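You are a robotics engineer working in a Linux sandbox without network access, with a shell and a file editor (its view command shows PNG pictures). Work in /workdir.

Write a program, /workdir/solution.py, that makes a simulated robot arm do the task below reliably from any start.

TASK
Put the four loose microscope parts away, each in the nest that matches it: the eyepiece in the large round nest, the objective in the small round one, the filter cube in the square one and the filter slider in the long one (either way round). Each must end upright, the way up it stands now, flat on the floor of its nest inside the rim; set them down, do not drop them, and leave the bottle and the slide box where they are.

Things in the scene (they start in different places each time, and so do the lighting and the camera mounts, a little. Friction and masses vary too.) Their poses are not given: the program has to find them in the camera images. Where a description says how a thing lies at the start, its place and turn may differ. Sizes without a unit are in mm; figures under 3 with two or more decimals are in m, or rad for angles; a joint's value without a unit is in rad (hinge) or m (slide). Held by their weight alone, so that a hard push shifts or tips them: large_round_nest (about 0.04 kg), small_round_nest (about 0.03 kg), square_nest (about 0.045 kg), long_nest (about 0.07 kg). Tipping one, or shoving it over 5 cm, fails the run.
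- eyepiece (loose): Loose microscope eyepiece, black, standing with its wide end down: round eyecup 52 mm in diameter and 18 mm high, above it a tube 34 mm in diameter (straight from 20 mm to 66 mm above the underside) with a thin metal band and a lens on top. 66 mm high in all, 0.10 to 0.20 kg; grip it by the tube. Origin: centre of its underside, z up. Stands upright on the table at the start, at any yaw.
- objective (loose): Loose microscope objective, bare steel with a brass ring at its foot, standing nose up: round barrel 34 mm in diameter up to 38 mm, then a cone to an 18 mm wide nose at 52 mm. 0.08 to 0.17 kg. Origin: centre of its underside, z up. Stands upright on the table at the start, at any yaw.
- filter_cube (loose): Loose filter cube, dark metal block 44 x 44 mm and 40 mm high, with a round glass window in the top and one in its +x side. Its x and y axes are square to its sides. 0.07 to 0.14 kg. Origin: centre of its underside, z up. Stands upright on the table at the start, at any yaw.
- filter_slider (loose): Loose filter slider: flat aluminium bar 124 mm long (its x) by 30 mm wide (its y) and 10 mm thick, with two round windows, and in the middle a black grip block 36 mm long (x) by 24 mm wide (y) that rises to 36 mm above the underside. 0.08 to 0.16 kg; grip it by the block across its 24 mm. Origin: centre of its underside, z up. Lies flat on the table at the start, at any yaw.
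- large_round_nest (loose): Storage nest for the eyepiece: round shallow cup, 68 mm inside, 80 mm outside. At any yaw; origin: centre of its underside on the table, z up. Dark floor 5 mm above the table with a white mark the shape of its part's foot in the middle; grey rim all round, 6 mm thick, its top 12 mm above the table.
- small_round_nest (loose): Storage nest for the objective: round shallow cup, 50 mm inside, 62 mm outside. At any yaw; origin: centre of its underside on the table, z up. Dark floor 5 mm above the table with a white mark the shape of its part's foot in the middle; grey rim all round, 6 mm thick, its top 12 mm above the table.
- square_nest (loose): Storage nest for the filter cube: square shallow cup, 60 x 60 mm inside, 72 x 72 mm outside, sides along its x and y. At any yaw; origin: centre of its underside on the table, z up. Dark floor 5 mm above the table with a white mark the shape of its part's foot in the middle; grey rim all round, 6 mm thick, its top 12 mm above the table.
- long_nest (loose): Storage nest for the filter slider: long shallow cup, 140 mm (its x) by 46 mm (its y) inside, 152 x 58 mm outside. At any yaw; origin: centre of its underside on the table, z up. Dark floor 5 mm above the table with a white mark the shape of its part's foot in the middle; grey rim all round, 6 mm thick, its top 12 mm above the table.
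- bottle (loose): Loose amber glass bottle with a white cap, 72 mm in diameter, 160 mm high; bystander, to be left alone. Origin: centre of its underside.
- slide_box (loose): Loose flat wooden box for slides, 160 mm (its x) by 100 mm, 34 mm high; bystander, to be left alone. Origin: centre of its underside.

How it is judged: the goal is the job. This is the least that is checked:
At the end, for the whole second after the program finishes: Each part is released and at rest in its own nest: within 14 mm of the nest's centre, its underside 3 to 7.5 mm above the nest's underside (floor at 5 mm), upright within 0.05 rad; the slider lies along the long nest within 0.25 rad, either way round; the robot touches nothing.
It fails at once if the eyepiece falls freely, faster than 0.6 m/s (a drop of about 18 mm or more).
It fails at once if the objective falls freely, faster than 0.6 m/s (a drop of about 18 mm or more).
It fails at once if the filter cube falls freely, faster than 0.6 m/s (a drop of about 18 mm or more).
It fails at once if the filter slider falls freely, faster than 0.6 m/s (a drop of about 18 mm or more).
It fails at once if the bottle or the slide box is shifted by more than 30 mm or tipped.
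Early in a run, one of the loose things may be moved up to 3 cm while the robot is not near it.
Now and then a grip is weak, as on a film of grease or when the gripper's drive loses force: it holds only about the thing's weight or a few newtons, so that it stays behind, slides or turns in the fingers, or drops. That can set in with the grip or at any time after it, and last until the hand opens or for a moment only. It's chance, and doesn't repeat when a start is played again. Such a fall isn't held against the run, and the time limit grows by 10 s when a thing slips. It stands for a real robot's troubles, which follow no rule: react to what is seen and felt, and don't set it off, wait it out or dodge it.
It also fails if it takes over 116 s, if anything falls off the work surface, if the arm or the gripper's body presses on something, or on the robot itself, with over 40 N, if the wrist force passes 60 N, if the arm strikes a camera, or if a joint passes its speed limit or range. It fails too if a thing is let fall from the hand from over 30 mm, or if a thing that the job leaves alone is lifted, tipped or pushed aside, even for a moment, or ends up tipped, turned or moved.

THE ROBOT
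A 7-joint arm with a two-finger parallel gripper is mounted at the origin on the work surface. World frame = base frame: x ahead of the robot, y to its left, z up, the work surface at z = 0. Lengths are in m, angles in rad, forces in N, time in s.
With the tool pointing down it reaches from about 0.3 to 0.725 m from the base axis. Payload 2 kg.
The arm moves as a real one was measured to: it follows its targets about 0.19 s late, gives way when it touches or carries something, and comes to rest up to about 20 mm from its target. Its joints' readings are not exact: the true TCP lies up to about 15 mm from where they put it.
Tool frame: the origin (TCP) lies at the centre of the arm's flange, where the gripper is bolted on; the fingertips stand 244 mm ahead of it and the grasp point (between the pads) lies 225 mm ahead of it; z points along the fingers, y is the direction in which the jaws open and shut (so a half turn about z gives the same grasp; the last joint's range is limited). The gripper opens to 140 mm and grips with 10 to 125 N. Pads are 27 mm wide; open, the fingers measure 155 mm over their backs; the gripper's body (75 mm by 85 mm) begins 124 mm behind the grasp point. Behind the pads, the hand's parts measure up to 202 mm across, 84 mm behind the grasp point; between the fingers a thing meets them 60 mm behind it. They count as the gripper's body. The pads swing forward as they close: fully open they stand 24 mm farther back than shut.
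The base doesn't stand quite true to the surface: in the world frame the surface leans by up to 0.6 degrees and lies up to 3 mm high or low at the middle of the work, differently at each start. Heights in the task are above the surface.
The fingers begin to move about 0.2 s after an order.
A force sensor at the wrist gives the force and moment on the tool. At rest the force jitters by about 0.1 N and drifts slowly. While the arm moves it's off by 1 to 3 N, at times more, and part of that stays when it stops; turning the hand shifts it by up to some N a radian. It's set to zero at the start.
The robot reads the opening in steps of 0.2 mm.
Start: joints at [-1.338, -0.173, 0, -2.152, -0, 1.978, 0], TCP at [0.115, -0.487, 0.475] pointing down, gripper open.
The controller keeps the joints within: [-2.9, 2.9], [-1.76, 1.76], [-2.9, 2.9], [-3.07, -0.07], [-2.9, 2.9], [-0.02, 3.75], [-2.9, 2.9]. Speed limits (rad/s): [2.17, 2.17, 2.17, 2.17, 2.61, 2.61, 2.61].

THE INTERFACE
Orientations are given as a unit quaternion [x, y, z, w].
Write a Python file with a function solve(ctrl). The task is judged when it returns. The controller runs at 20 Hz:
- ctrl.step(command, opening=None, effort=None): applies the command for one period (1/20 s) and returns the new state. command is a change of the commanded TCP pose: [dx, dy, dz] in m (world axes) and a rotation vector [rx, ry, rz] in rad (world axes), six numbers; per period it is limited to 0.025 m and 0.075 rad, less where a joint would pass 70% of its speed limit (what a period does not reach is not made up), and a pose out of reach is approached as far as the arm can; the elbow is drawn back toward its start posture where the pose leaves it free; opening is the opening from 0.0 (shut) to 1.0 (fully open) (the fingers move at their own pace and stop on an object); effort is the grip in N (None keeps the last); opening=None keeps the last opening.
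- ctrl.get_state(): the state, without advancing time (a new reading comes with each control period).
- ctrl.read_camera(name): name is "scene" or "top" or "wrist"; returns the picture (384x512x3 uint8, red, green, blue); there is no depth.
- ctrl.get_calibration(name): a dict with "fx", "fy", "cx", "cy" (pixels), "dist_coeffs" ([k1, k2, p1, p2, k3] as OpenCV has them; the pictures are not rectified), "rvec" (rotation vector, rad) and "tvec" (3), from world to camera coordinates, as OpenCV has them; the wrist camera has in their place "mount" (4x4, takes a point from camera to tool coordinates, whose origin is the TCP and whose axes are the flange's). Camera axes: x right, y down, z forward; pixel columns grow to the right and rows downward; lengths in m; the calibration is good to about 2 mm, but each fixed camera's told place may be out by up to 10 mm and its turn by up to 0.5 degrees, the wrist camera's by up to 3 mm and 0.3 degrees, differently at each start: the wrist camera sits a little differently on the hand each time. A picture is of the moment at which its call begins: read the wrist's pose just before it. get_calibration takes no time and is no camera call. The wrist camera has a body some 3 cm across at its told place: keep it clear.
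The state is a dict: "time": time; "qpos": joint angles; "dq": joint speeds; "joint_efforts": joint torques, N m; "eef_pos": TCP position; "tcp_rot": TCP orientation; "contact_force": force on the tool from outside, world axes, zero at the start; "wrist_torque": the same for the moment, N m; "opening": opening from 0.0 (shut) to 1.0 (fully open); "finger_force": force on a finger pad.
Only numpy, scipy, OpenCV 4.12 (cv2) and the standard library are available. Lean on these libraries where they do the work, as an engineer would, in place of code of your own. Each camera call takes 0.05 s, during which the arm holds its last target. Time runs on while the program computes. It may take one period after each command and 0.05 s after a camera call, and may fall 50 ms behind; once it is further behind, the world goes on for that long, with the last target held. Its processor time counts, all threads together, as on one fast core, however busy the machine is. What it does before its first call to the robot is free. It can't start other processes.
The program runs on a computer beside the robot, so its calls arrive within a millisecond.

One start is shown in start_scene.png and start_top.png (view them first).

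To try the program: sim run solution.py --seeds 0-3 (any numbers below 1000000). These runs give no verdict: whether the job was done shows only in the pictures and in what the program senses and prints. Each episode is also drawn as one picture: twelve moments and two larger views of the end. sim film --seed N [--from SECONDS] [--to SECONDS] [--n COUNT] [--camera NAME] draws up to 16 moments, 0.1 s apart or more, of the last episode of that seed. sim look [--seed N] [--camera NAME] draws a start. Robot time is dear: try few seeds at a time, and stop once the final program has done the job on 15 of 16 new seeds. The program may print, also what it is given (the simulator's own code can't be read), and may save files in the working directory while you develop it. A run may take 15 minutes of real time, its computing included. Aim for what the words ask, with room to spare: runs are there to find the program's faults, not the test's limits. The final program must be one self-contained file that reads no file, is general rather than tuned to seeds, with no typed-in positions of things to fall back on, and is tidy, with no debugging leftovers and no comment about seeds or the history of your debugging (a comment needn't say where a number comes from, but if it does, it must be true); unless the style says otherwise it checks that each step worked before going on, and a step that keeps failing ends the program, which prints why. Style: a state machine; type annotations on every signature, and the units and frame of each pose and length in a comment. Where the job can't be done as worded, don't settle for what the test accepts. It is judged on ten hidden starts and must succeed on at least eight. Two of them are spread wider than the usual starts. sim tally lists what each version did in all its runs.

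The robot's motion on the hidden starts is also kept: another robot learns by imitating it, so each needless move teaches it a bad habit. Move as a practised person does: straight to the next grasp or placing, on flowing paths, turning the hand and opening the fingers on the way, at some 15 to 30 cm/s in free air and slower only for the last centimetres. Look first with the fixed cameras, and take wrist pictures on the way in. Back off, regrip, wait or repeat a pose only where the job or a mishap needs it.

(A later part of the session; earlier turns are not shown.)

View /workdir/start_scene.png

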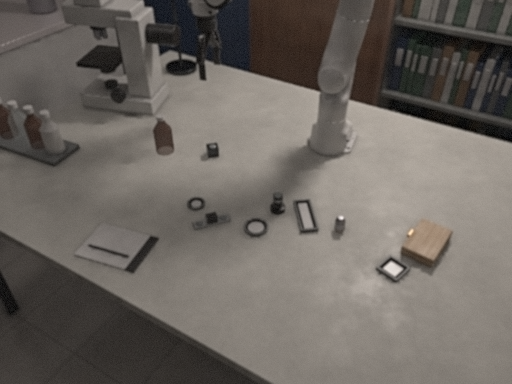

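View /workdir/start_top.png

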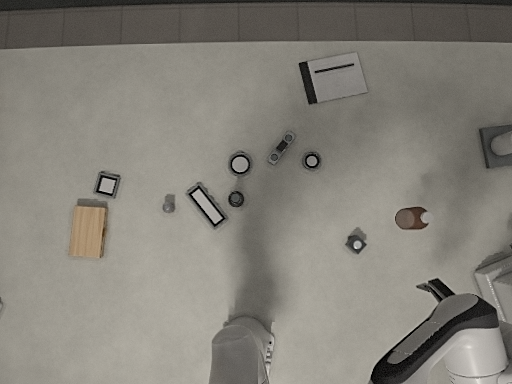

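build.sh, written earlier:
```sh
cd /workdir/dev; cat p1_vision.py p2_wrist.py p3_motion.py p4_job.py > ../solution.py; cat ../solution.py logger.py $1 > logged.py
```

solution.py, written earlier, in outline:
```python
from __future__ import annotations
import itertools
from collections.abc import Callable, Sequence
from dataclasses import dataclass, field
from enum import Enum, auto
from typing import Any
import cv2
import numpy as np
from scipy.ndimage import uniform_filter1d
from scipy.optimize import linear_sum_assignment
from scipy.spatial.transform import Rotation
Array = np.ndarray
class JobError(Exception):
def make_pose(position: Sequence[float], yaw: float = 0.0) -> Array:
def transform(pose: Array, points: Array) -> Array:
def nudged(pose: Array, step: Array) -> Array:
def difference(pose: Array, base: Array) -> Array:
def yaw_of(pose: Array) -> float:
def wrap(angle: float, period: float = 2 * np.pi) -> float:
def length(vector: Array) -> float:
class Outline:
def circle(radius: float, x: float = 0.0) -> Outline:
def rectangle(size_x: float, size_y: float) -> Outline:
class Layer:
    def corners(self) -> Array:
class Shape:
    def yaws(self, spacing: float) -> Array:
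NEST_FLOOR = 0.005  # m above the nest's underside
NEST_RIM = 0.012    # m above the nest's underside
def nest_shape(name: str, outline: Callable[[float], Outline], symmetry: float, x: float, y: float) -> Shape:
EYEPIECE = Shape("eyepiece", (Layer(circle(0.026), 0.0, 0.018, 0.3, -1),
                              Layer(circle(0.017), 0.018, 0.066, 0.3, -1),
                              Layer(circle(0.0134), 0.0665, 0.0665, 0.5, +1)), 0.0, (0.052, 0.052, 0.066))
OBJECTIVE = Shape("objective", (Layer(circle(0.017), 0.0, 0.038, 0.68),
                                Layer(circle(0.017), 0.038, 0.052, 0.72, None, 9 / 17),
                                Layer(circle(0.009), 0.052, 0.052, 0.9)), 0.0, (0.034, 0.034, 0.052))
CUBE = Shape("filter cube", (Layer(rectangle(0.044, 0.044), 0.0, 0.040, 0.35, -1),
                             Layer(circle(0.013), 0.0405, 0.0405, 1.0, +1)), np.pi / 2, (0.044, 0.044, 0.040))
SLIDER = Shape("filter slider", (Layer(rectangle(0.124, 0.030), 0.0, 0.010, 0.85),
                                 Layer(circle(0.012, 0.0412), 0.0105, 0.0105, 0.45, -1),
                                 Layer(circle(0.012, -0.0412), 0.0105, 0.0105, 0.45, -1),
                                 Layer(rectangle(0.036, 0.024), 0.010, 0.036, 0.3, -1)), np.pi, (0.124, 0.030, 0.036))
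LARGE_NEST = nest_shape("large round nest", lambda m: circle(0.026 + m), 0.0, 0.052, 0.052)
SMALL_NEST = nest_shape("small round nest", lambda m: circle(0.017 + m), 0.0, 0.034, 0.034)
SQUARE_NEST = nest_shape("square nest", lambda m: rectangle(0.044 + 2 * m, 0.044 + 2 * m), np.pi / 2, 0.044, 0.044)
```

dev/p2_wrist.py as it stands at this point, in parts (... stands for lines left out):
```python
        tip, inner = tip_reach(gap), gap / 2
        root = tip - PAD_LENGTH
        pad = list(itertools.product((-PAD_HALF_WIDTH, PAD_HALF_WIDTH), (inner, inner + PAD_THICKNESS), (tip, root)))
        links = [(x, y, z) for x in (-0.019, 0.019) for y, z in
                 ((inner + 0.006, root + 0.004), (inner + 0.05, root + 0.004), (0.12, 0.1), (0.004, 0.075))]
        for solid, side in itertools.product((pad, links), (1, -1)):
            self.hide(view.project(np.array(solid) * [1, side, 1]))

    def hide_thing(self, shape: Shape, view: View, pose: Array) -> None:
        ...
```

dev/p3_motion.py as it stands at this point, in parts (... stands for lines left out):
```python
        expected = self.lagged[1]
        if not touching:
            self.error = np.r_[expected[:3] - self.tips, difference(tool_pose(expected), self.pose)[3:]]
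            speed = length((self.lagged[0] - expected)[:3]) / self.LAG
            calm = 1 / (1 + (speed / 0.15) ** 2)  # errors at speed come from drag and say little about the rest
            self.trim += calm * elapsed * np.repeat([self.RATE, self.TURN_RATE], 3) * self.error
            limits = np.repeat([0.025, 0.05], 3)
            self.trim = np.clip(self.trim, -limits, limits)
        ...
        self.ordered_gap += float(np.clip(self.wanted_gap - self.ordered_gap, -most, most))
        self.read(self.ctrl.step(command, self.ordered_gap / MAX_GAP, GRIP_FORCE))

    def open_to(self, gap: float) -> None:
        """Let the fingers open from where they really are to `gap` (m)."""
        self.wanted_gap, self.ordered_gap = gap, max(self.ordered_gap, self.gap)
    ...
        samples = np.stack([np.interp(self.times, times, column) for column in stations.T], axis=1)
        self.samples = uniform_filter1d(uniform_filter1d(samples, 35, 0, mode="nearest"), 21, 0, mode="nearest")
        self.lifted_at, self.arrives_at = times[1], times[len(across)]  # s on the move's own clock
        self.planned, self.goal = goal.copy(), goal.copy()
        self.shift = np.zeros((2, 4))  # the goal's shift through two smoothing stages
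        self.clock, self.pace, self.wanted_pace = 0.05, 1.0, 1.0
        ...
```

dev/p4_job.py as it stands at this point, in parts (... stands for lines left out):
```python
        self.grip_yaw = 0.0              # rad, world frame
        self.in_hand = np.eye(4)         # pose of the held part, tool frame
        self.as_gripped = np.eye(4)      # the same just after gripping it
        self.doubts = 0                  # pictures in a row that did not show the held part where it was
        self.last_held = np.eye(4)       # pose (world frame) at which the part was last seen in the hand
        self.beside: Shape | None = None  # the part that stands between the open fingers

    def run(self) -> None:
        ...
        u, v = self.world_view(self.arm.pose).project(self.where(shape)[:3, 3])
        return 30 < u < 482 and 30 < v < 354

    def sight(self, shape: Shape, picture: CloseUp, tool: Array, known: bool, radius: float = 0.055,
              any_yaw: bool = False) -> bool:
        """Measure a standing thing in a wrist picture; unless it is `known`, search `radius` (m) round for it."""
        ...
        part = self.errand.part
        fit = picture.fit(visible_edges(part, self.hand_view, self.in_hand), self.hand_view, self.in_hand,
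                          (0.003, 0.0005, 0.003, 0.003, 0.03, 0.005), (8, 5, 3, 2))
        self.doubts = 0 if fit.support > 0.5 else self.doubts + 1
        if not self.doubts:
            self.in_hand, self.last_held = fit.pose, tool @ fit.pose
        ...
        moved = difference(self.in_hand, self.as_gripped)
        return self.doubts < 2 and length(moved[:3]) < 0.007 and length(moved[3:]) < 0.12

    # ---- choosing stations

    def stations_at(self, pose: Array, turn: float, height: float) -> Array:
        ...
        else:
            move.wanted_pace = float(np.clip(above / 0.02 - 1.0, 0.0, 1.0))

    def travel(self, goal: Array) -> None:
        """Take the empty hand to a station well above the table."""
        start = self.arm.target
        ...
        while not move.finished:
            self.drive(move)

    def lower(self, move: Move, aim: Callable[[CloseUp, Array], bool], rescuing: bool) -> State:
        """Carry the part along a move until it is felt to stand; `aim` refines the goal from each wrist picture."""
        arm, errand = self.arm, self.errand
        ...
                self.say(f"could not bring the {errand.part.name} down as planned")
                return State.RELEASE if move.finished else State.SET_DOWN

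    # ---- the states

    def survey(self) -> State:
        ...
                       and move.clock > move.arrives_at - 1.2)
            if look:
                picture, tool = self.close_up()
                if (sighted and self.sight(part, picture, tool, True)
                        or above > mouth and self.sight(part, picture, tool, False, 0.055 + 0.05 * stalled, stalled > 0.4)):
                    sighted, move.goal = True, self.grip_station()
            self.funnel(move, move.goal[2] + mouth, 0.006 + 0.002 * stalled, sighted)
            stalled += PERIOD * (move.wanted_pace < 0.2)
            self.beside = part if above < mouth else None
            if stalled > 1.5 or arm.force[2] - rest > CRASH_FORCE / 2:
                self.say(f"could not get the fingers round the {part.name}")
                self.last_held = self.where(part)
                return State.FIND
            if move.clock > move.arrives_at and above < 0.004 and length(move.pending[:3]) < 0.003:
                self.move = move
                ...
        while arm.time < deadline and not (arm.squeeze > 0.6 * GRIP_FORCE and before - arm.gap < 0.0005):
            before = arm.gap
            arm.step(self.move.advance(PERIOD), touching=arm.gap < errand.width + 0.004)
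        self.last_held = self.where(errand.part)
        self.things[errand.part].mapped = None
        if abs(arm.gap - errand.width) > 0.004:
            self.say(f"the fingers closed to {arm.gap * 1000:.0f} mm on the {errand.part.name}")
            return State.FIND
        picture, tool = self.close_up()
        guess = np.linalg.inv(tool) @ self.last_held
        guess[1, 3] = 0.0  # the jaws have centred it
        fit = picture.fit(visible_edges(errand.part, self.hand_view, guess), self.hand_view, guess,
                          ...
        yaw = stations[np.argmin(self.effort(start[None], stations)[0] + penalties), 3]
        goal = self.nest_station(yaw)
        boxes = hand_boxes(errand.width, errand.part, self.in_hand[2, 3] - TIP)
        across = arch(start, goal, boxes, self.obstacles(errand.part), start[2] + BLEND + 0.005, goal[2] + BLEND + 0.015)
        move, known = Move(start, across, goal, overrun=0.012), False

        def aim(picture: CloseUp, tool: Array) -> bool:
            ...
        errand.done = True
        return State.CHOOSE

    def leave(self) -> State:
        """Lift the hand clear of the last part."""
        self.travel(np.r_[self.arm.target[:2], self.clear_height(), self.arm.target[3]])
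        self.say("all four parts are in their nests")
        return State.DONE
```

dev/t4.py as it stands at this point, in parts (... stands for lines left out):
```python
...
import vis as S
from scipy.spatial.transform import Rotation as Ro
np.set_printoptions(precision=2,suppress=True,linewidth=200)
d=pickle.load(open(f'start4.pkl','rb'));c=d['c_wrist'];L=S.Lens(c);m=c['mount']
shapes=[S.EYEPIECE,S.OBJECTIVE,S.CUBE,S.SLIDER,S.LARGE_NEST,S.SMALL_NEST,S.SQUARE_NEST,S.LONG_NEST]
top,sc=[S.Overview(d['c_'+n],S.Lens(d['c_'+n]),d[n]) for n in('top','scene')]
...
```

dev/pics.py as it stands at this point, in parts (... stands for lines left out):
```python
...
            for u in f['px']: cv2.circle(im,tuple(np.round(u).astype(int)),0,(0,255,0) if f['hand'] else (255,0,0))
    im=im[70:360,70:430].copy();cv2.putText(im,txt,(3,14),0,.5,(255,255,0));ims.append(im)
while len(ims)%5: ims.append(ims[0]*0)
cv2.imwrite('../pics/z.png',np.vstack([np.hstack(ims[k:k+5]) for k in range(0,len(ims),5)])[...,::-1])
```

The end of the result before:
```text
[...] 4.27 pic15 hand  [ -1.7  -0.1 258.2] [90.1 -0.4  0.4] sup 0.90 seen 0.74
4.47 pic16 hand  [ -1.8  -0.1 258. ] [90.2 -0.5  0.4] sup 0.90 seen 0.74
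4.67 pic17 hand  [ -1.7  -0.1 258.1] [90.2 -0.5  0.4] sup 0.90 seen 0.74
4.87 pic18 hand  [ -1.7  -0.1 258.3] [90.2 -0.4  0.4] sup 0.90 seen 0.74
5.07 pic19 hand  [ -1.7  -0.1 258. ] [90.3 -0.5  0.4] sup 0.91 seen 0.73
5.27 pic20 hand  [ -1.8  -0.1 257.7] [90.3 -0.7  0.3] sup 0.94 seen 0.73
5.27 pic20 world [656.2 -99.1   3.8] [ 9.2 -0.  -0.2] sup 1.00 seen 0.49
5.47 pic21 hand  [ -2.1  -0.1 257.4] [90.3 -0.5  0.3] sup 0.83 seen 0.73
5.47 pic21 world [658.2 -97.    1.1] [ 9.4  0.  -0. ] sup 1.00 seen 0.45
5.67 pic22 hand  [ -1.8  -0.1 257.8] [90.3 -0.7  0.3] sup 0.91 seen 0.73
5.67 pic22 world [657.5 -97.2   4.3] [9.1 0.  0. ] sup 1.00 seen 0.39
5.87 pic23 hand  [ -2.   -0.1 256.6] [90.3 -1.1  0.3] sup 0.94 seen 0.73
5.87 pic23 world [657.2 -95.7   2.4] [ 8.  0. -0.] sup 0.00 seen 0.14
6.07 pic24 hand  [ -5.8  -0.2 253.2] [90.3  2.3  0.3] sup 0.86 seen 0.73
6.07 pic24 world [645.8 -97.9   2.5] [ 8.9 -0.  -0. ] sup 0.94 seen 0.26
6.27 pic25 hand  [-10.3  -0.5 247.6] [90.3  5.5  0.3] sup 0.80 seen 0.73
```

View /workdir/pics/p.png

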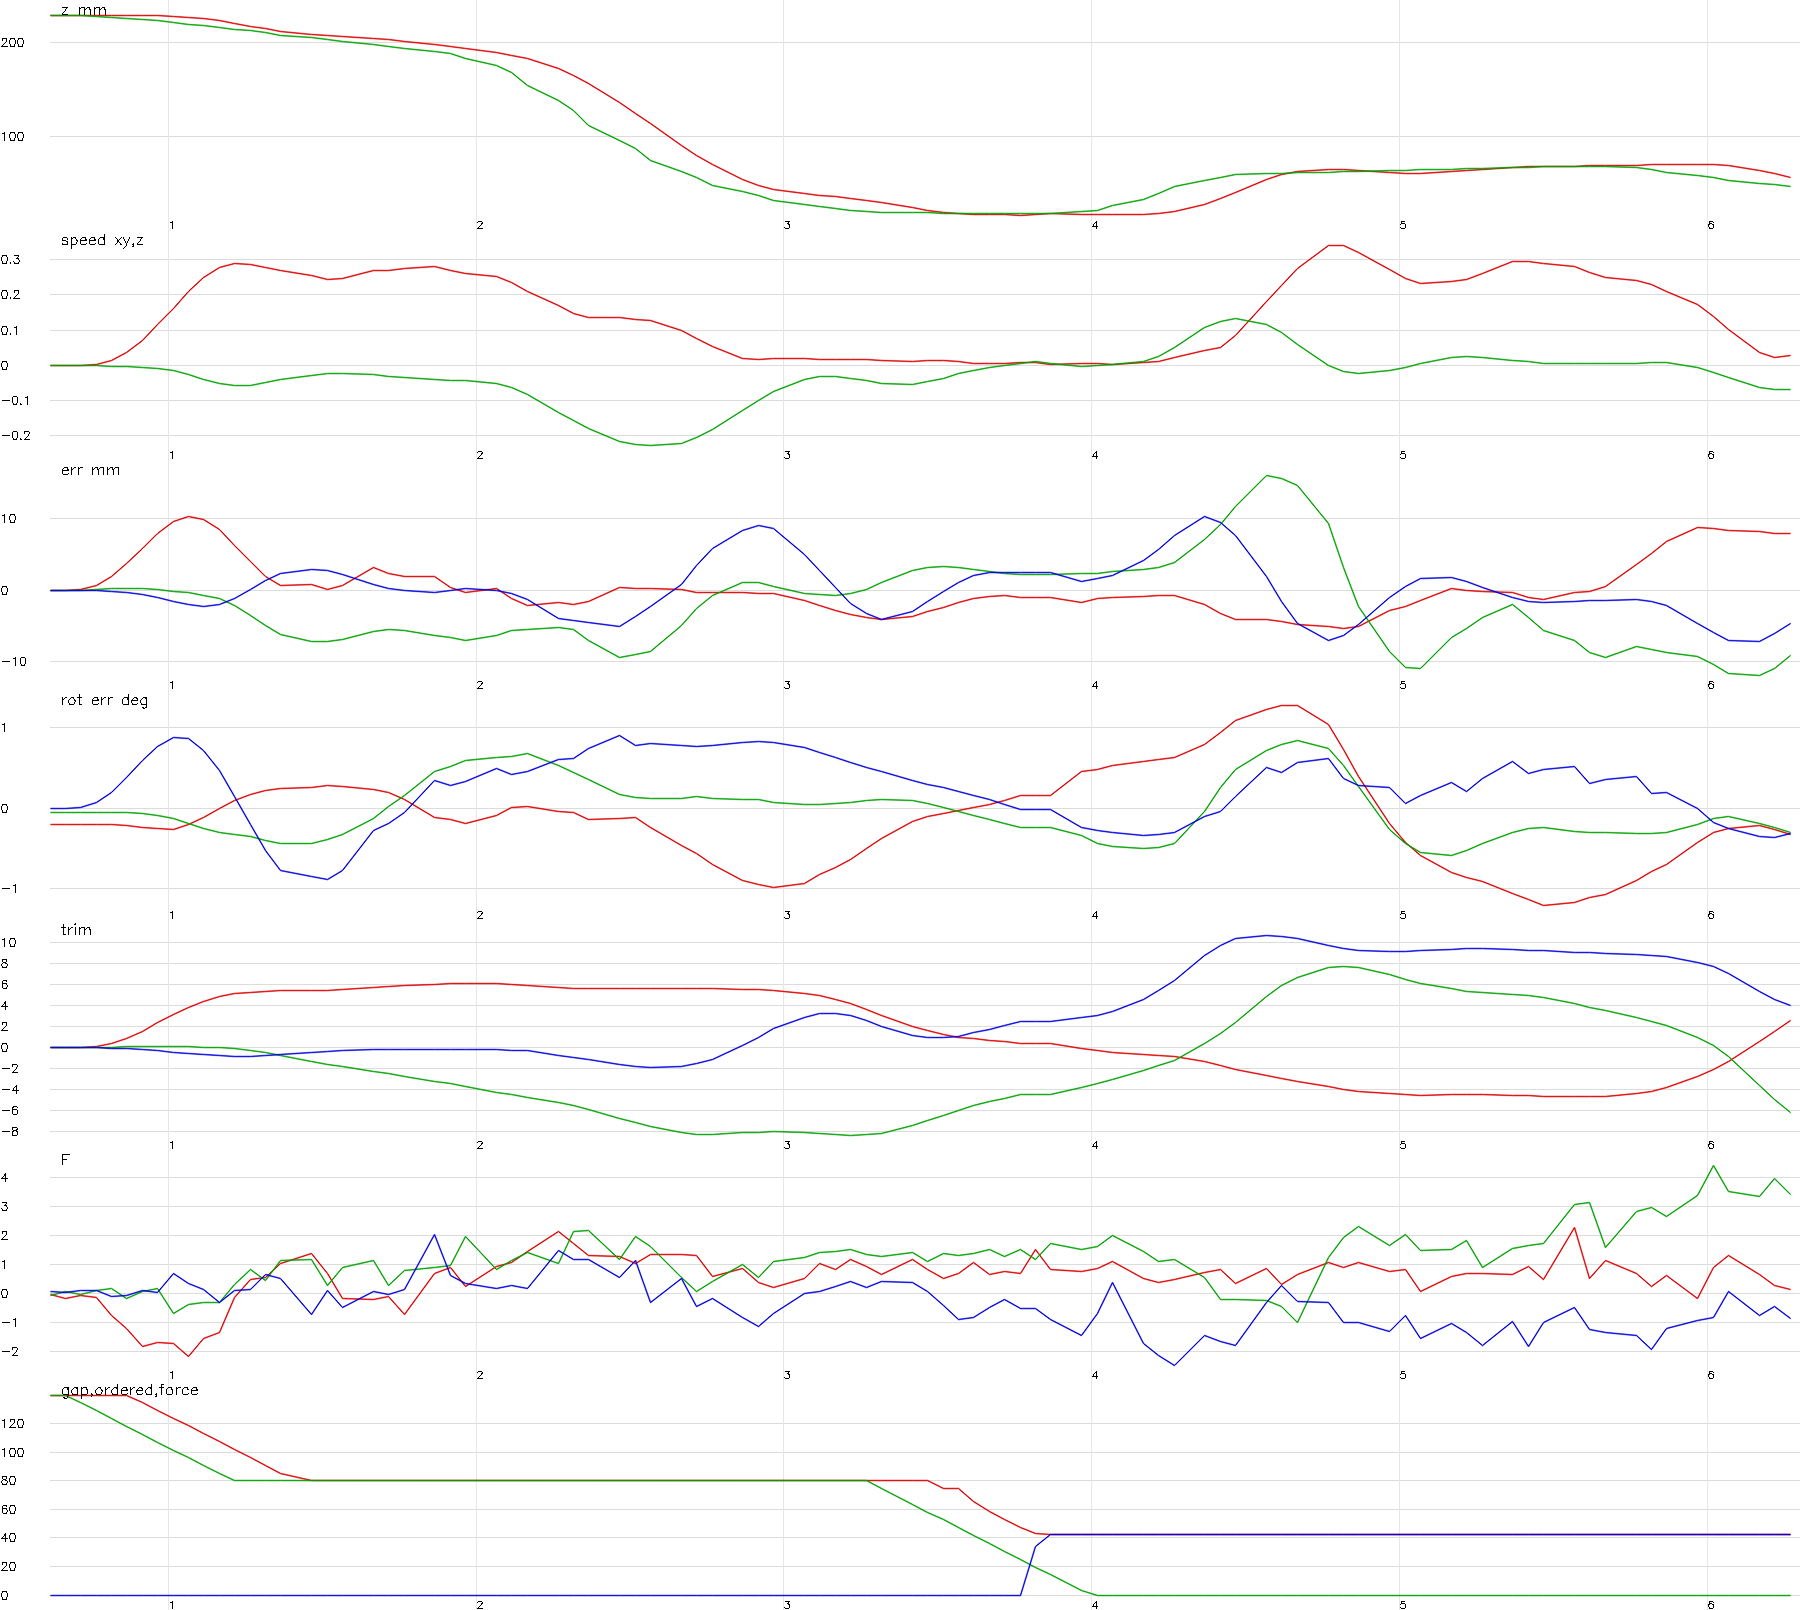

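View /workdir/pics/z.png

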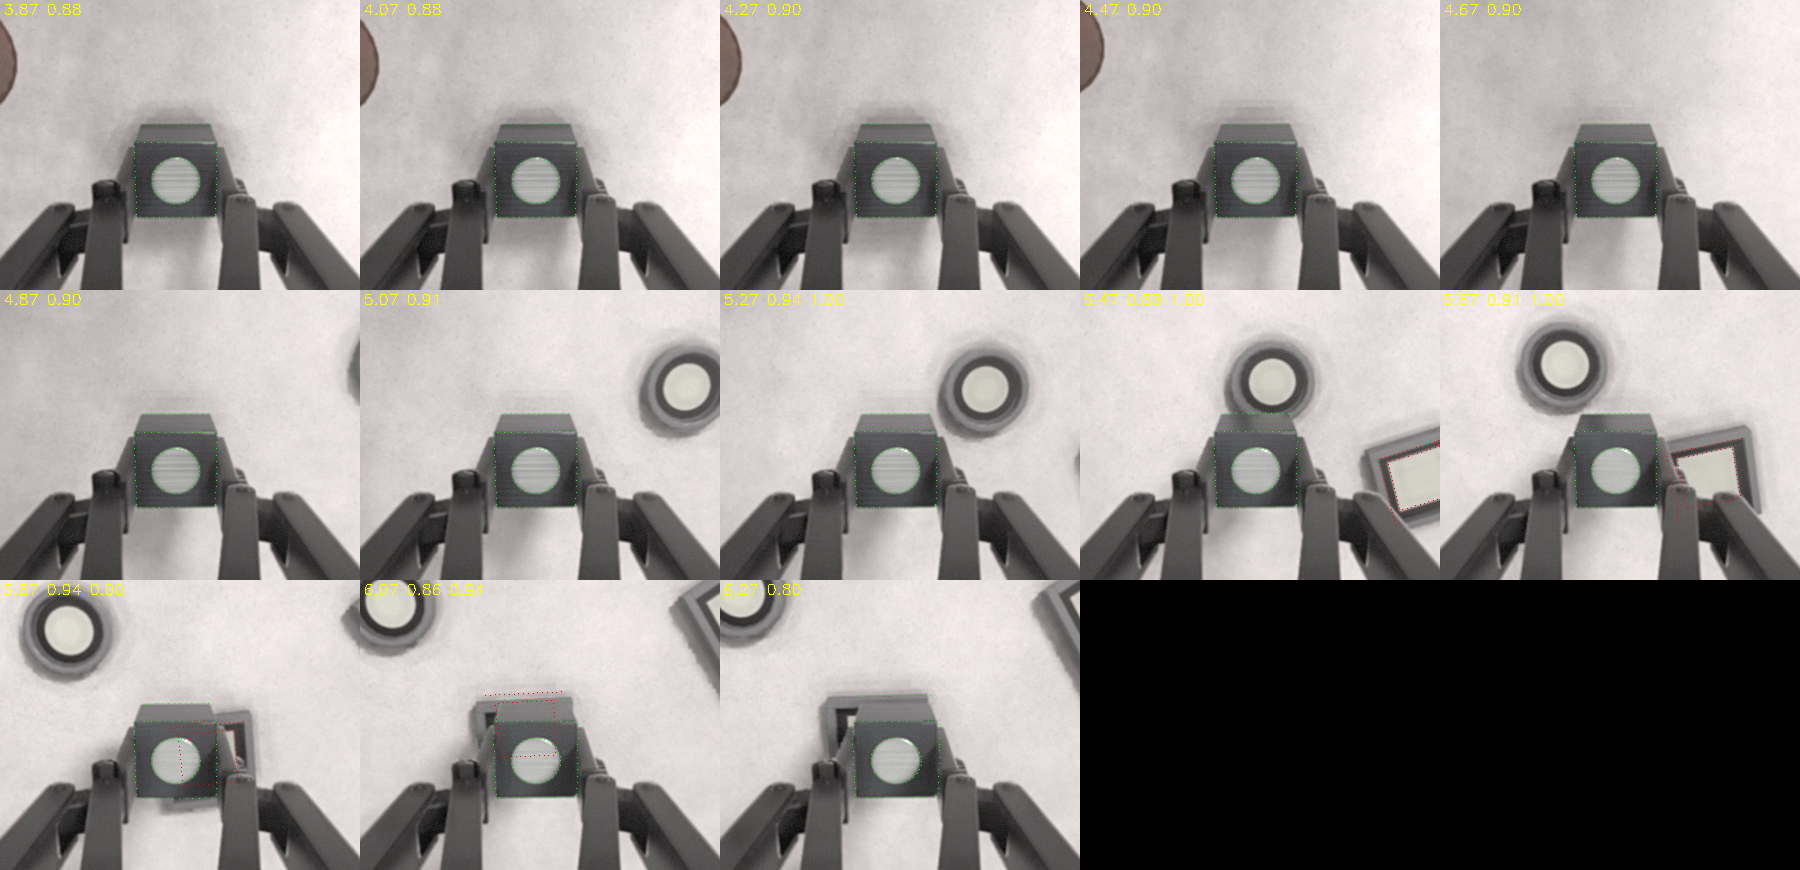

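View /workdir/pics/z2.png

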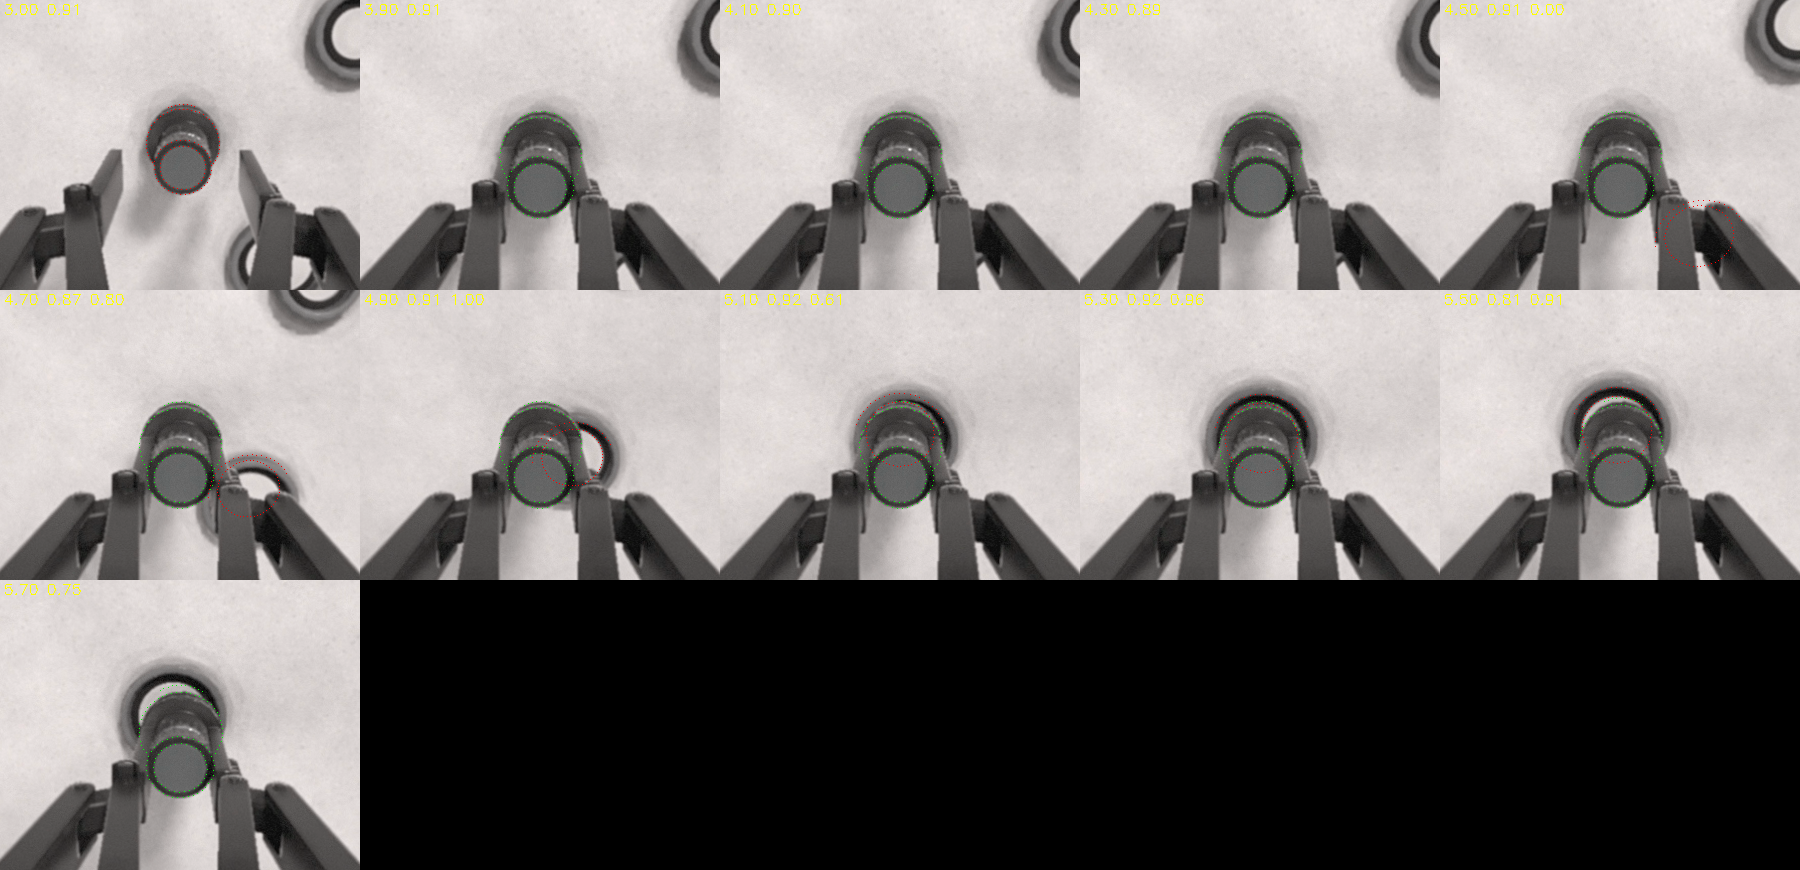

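```bash
cd /workdir/dev; python3 - <<'E'
def sub(fn,*pairs):
    s=open(fn).read()
    for a,b in pairs:
        assert s.count(a)==1,(fn,a,s.count(a)); s=s.replace(a,b)
    open(fn,'w').write(s)
def between(fn,a,b,new):
    s=open(fn).read(); i=s.index(a); j=s.index(b,i); open(fn,'w').write(s[:i]+new+s[j:])
between('p2_wrist.py',"        links = [(x, y, z)","            self.hide(view.project(np.array(solid)",'''        joint = list(itertools.product((-0.018, 0.018), (inner + 0.007, inner + 0.019), (root + 0.002, root - 0.015)))
        links = [(x, y, z) for x in (-0.019, 0.019) for y, z in
                 ((inner + 0.006, root - 0.012), (inner + 0.033, root - 0.019), (0.066, 0.085), (0.005, 0.085))]
        for solid, side in itertools.product((pad, joint, links), (1, -1)):
''')
sub('p3_motion.py',('''            speed = length((self.lagged[0] - expected)[:3]) / self.LAG
            calm = 1 / (1 + (speed / 0.15) ** 2)  # errors at speed come from drag and say little about the rest
''','''            speed = length((self.target - expected)[:3]) / (2 * self.LAG)
            calm = 1 / (1 + (speed / 0.12) ** 4)  # errors at speed come from drag and say little about the rest
            self.trim[:2] *= 1 - (1 - calm) * min(2.0 * elapsed, 1.0)
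'''),('''    def open_to(''','''    def halt(self) -> Array:
        """Give up what is left of the motion; returns the station at which the hand now is."""
        self.target = np.r_[self.lagged[1, :2], self.tips[2], self.lagged[1, 3]]
        self.lagged[:], self.error[2] = self.target, 0.0
        return self.target

    def open_to('''))
between('p4_job.py',"    def sight(","    # ---- choosing",'''    def sight(self, shape: Shape, picture: CloseUp, tool: Array, radius: float = 0.0, any_yaw: bool = False) -> bool:
        """Measure a standing thing in a wrist picture, searching `radius` (m) round where it is thought to be."""
        view, guess, thing = self.world_view(tool), self.where(shape), self.things[shape]
        if radius:
            rough = picture.search(shape, view, guess, radius, yaw_of(guess) + (shape.yaws(0.12) if any_yaw else np.zeros(1)))
            fit = picture.fit(visible_edges(shape, view, rough), view, rough, (0.02, 0.02, 0.007, 0.01, 0.01, 0.1))
            rivals = [length((self.where(other) - fit.pose)[:2, 3]) for other in self.things
                      if other is not shape and {other, shape} != {self.errand.part, self.errand.nest}]
            good = fit.seen > 0.25 and fit.support > max(0.62, 1.05 - 0.6 * fit.seen) and min(rivals) > 0.025
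        else:
            fit = picture.fit(visible_edges(shape, view, guess), view, guess, (0.003, 0.003, 0.0015, 0.01, 0.01, 0.02),
                              (5, 3, 2))
            good = fit.seen > 0.15 and fit.support > max(0.55, 0.85 - 0.5 * fit.seen)
        if good:
            thing.measured = make_pose(fit.pose[:3, 3], yaw_of(fit.pose))
            if thing.mapped is not None:
                self.offsets[shape] = (thing.mapped[:3, 3], (fit.pose - thing.mapped)[:3, 3])
        return good

    def track(self, shape: Shape, picture: CloseUp, tool: Array, stalled: float = 0.0) -> bool:
        """Measure a thing afresh, searching the wider for it the longer (s) the hand has `stalled` waiting for it."""
        view, guess = self.world_view(tool), self.where(shape)
        if self.things[shape].measured is not None and self.sight(shape, picture, tool):
            return True
        showing = picture.in_sight(view.project(transform(guess, visible_edges(shape, view, guess).points))).mean()
        return (showing > 0.3 or stalled > 0) and self.sight(shape, picture, tool, 0.055 + 0.03 * stalled, stalled > 0.5)

    def check_hold(self, picture: CloseUp, tool: Array) -> bool:
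        """Measure the held part and blank it out of the picture; false if it has moved in the fingers."""
        part, view = self.errand.part, self.hand_view
        edges = visible_edges(part, view, self.in_hand)
        still = picture.fit(edges, view, self.in_hand, [1e-4] * 6, (2,))
        self.doubts = 0 if still.support > 0.7 * self.hold_support else self.doubts + 1
        if self.doubts:
            slips = [(0.0, 0.0), (0.006, 0.0), (0.013, 0.0), (0.02, 0.0), (0.0, 0.15), (0.0, -0.15)]  # m down, rad turned
            pivot = make_pose([0.0, 0.0, TIP - 0.01])
            starts = [nudged(pivot, np.array([0, 0, down, 0, turn, 0])) @ np.linalg.inv(pivot) @ self.in_hand
                      for down, turn in slips]
            fit = max((picture.fit(edges, view, start, (0.003, 0.0005, 0.004, 0.003, 0.05, 0.005), (5, 3, 2))
                       for start in starts), key=lambda fit: fit.support)
            if fit.support > max(0.7 * self.hold_support, still.support + 0.15):
                self.in_hand, self.doubts = fit.pose, 0
        if not self.doubts:
            self.things[part].measured = tool @ self.in_hand
        picture.hide_thing(part, view, self.in_hand)
        moved = difference(self.in_hand, self.as_gripped)
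        return self.doubts < 3 and length(moved[:3]) < 0.007 and length(moved[3:]) < 0.1

    def is_seated(self) -> bool:
        """Whether the errand's part, as last measured, stands on its nest's floor well inside the rim."""
        part, pose = self.errand.part, np.linalg.inv(self.where(self.errand.nest)) @ self.where(self.errand.part)
        if part.symmetry:
            foot = np.c_[part.layers[0].outline.corners, np.zeros(4)]
            off = float((np.abs(transform(pose, foot)[:, :2]) - np.array(part.size[:2]) / 2).max())
        else:
            off = length(pose[:2, 3])
        self.say(f"DBG {part.name} off {off * 1000:.1f} {(pose[:3, 3] * 1000).round(1)}")
        return off < 0.0065 and abs(pose[2, 3] - NEST_FLOOR) < 0.008

''')
between('p4_job.py',"    def lower(","    # ---- the states",'''    def lower(self, move: Move, nest_yaw: float | None) -> State:
        """Carry the part along a move until it is felt to stand: in its nest if given the hand's yaw (rad) there."""
        arm, errand, rescuing = self.arm, self.errand, nest_yaw is None
        forces, stalled, sighted = [arm.force[2]], 0.0, rescuing
        for tick in itertools.count():
            self.drive(move, look := tick % 3 == 2)
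            if arm.gap < 0.4 * errand.width:
                self.say(f"the {errand.part.name} has left the fingers")
                return State.FIND
            above = arm.tips[2] - move.goal[2]
            landing = move.clock > move.arrives_at and above < 0.015
            push = arm.force[2] - np.median(forces[-12:])
            forces.append(arm.force[2])
            if landing and (push > TOUCH_FORCE or move.finished and above < 0.004 - move.overrun):
                return State.RELEASE
            if push > CRASH_FORCE:
                if rescuing:
                    return State.RELEASE
                self.say(f"the {errand.part.name} has struck something")
                return State.SET_DOWN
            if look:
                picture, tool = self.close_up()
                if not self.check_hold(picture, tool) and not (landing or rescuing):
                    self.say(f"the {errand.part.name} is slipping")
                    return State.SET_DOWN
                if not rescuing and above > 0.008:
                    if self.in_view(errand.nest) and self.track(errand.nest, picture, tool, stalled):
                        sighted = sighted or length((move.goal - arm.target)[:2]) < 0.15
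                    move.goal = self.nest_station(nest_yaw)
                    if not sighted and stalled > 0.2:  # the part hides its nest, so stand a little aside
                        move.goal[:2] += 0.035 * arm.pose[:2, 0]
            self.funnel(move, move.goal[2] + 0.012, 0.003 + 0.002 * stalled, sighted)
            stalled += PERIOD * (move.wanted_pace < 0.2 or move.finished)
            if stalled > 2.5:
                self.say(f"could not bring the {errand.part.name} down as planned")
                return State.RELEASE if move.finished else State.SET_DOWN

''')
between('p4_job.py',"                if (sighted and self.sight(part","            self.funnel(move, move.goal[2] + mouth",'''                if self.track(part, picture, tool, stalled) if above > mouth else self.sight(part, picture, tool):
                    sighted, move.goal = True, self.grip_station()
                if self.things[errand.nest].measured is None and self.in_view(errand.nest):
                    picture.hide_thing(part, self.world_view(tool), self.where(part))
                    self.track(errand.nest, picture, tool)
''')
between('p4_job.py',"        move, known = Move(start, across, goal, overrun","    def leave(",'''        return self.lower(Move(start, across, goal, overrun=0.01), yaw)

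    def set_down(self) -> State:
        """Stand a badly held part on the nearest free bit of table, to be gripped afresh."""
        errand, start = self.errand, self.arm.target
        table = self.offset_at(start[:3])[2]
        below = self.station_for(np.r_[start[:2], table], start[3])
        steps = np.linspace(-0.12, 0.12, 17)
        spots = np.array([[start[0] + dx, start[1] + dy, below[2], start[3]] for dx in steps for dy in steps])
        hang = self.in_hand[2, 3] - TIP
        boxes, obstacles = hand_boxes(errand.width + APPROACH_PLAY, errand.part, hang), self.obstacles(errand.part)
        costs = (np.linalg.norm(spots[:, :2] - start[:2], axis=1)
                 + 10 * np.maximum(0.018 - clearance(spots, boxes, obstacles), 0)
                 + 10 * np.maximum(np.abs(np.linalg.norm(spots[:, :2], axis=1) - 0.51) - 0.19, 0))
        goal = spots[costs.argmin()]
        across = np.array([start, start])
        if length((goal - start)[:2]) > 0.001:
            across = arch(start, goal, boxes, obstacles, start[2], goal[2] + BLEND)
        slid = max(self.in_hand[2, 3] - self.as_gripped[2, 3], 0.0)
        return self.lower(Move(start, across, goal, overrun=slid + 0.008), None)

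    def let_go(self) -> None:
        """Stop, and open the fingers where the hand is."""
        arm, station = self.arm, self.arm.halt()
        arm.open_to(max(self.errand.width, arm.gap) + RELEASE_PLAY)
        deadline = arm.time + 1.5
        while arm.gap < min(arm.wanted_gap, MAX_GAP) - 0.008:
            if arm.time > deadline:
                raise JobError(f"the fingers do not let go of the {self.errand.part.name}")
            arm.step(station, touching=True)
        self.beside = self.errand.part

    def release(self) -> State:
        """Take the load off the part, open the fingers, and check where it stands."""
        errand, held = self.errand, self.arm.pose @ self.in_hand
        self.things[errand.part].measured = make_pose(held[:3, 3], yaw_of(held))
        self.let_go()
        picture, tool = self.close_up()
        if not (self.sight(errand.part, picture, tool) or self.sight(errand.part, picture, tool, 0.02)):
            self.say(f"the {errand.part.name} does not show between the fingers")
            return State.FIND
        errand.done = self.is_seated()
        self.say(f"the {errand.part.name} is {'in its nest' if errand.done else 'down, but not in its nest'}")
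        return State.CHOOSE

    def find(self) -> State:
        """Look for a lost part from above where it was last seen, and failing that with the fixed cameras."""
        arm, errand, thing = self.arm, self.errand, self.things[self.errand.part]
        if arm.gap > 0.4 * errand.width and arm.wanted_gap == 0.0:
            self.let_go()
        place = self.where(errand.part)[:3, 3].copy()
        place[2] = self.offset_at(place)[2]
        thing.measured, self.beside = make_pose(place, yaw_of(self.where(errand.part))), errand.part
        for attempt in range(2):
            yaw = arm.target[3]
            self.travel(np.r_[self.where(errand.part)[:3, 3] + [0.04 * np.cos(yaw), 0.04 * np.sin(yaw), 0.11], yaw],
                        errand.width + APPROACH_PLAY)
            picture, tool = self.close_up()
            if self.sight(errand.part, picture, tool, 0.1, any_yaw=True):
                picture.hide_thing(errand.part, self.world_view(tool), self.where(errand.part))
                if self.in_view(errand.nest):
                    self.sight(errand.nest, picture, tool, 0.03)
                errand.done = self.is_seated()
                return State.CHOOSE
            if attempt == 0 and not self.search_table():
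                break
        raise JobError(f"the {errand.part.name} is not to be seen standing upright; it may have fallen over")

    def search_table(self) -> bool:
        """Move the arm out of the fixed cameras' way and look for the errand's part with them."""
        part = self.errand.part
        bearing = np.arctan2(*self.where(part)[1::-1, 3])
        bearing -= np.copysign(0.9, bearing)
        self.travel(np.array([0.4 * np.cos(bearing), 0.4 * np.sin(bearing), 0.22, bearing]), self.arm.wanted_gap)
        wanted = [shape for errand in self.errands if not errand.done for shape in (errand.part, errand.nest)]
        pose = survey(self.overview("top"), self.overview("scene"), wanted).get(part)
        if pose is not None:
            self.things[part].measured = nudged(pose, np.r_[self.offset_at(pose[:3, 3]), np.zeros(3)])
        return pose is not None

''')
between('p4_job.py',"    def travel(","    def lower(",'''    def travel(self, goal: Array, gap: float) -> None:
        """Take the empty hand to a station above the things, opening it to `gap` (m) once it is clear of them."""
        start = self.arm.target
        across = arch(start, goal, hand_boxes(gap), self.obstacles(), self.clear_height(), goal[2])
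        move, self.beside = Move(start, across, across[-1]), None
        while not move.finished or self.arm.gap < gap - 0.005 and move.clock < move.times[-1] + 1.0:
            if move.clock > move.lifted_at:
                self.arm.wanted_gap = gap
            self.drive(move)

''')
sub('p4_job.py',("self.clear_height(), self.arm.target[3]])","self.clear_height(), self.arm.target[3]], self.arm.wanted_gap)"),
("        self.last_held = np.eye(4)       # pose (world frame) at which the part was last seen in the hand\n","        self.hold_support = 1.0          # share of its edges that showed just after gripping it\n"),
("                self.last_held = self.where(part)\n",""),("        self.last_held = self.where(errand.part)\n",""),
("np.linalg.inv(tool) @ self.last_held","np.linalg.inv(tool) @ self.where(errand.part)"),
("        self.doubts = 0\n        return State.CARRY","        self.doubts, self.hold_support = 0, fit.support\n        return State.CARRY"),
("goal[2] + BLEND + 0.015)","goal[2] + BLEND + 0.02)"))
sub('p3_motion.py',("self.planned, self.goal = goal.copy(), goal.copy()","self.planned, self.goal, self.overrun = goal.copy(), goal.copy(), overrun"))
open('ed.py','w').write('''def sub(fn,*pairs):
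    s=open(fn).read()
    for a,b in pairs:
        assert s.count(a)==1,(fn,a,s.count(a)); s=s.replace(a,b)
    open(fn,'w').write(s)
def between(fn,a,b,new):
    s=open(fn).read(); i=s.index(a); j=s.index(b,i); open(fn,'w').write(s[:i]+new+s[j:])
''')
E
sh build.sh; cat > tm.py <<'E'
import sys,pickle,numpy as np,cv2
sys.path.insert(0,'..');import solution as S
d=pickle.load(open('start4.pkl','rb'));c=d['c_wrist'];L=S.Lens(c);m=S.true_mount(L,c['mount'],d['wrist'],.14)
P=pickle.load(open('exp1.pkl','rb'))['pics'];ims=[]
for st,pic in [(d['state'],d['wrist'])]+[P[i] for i in (3,19,11,33,64)]:
    cu=S.CloseUp(L,pic);cu.hide_hand(S.View(L,m),st['opening']*.14);im=cv2.convertScaleAbs(L.straighten(pic),alpha=1.2);im[cu.hidden>0,1]//=2;ims.append(im)
cv2.imwrite('../pics/z.png',np.vstack([np.hstack(ims[k*3:k*3+3]) for k in range(2)])[...,::-1])
E
python3 tm.py
```

View /workdir/pics/z.png

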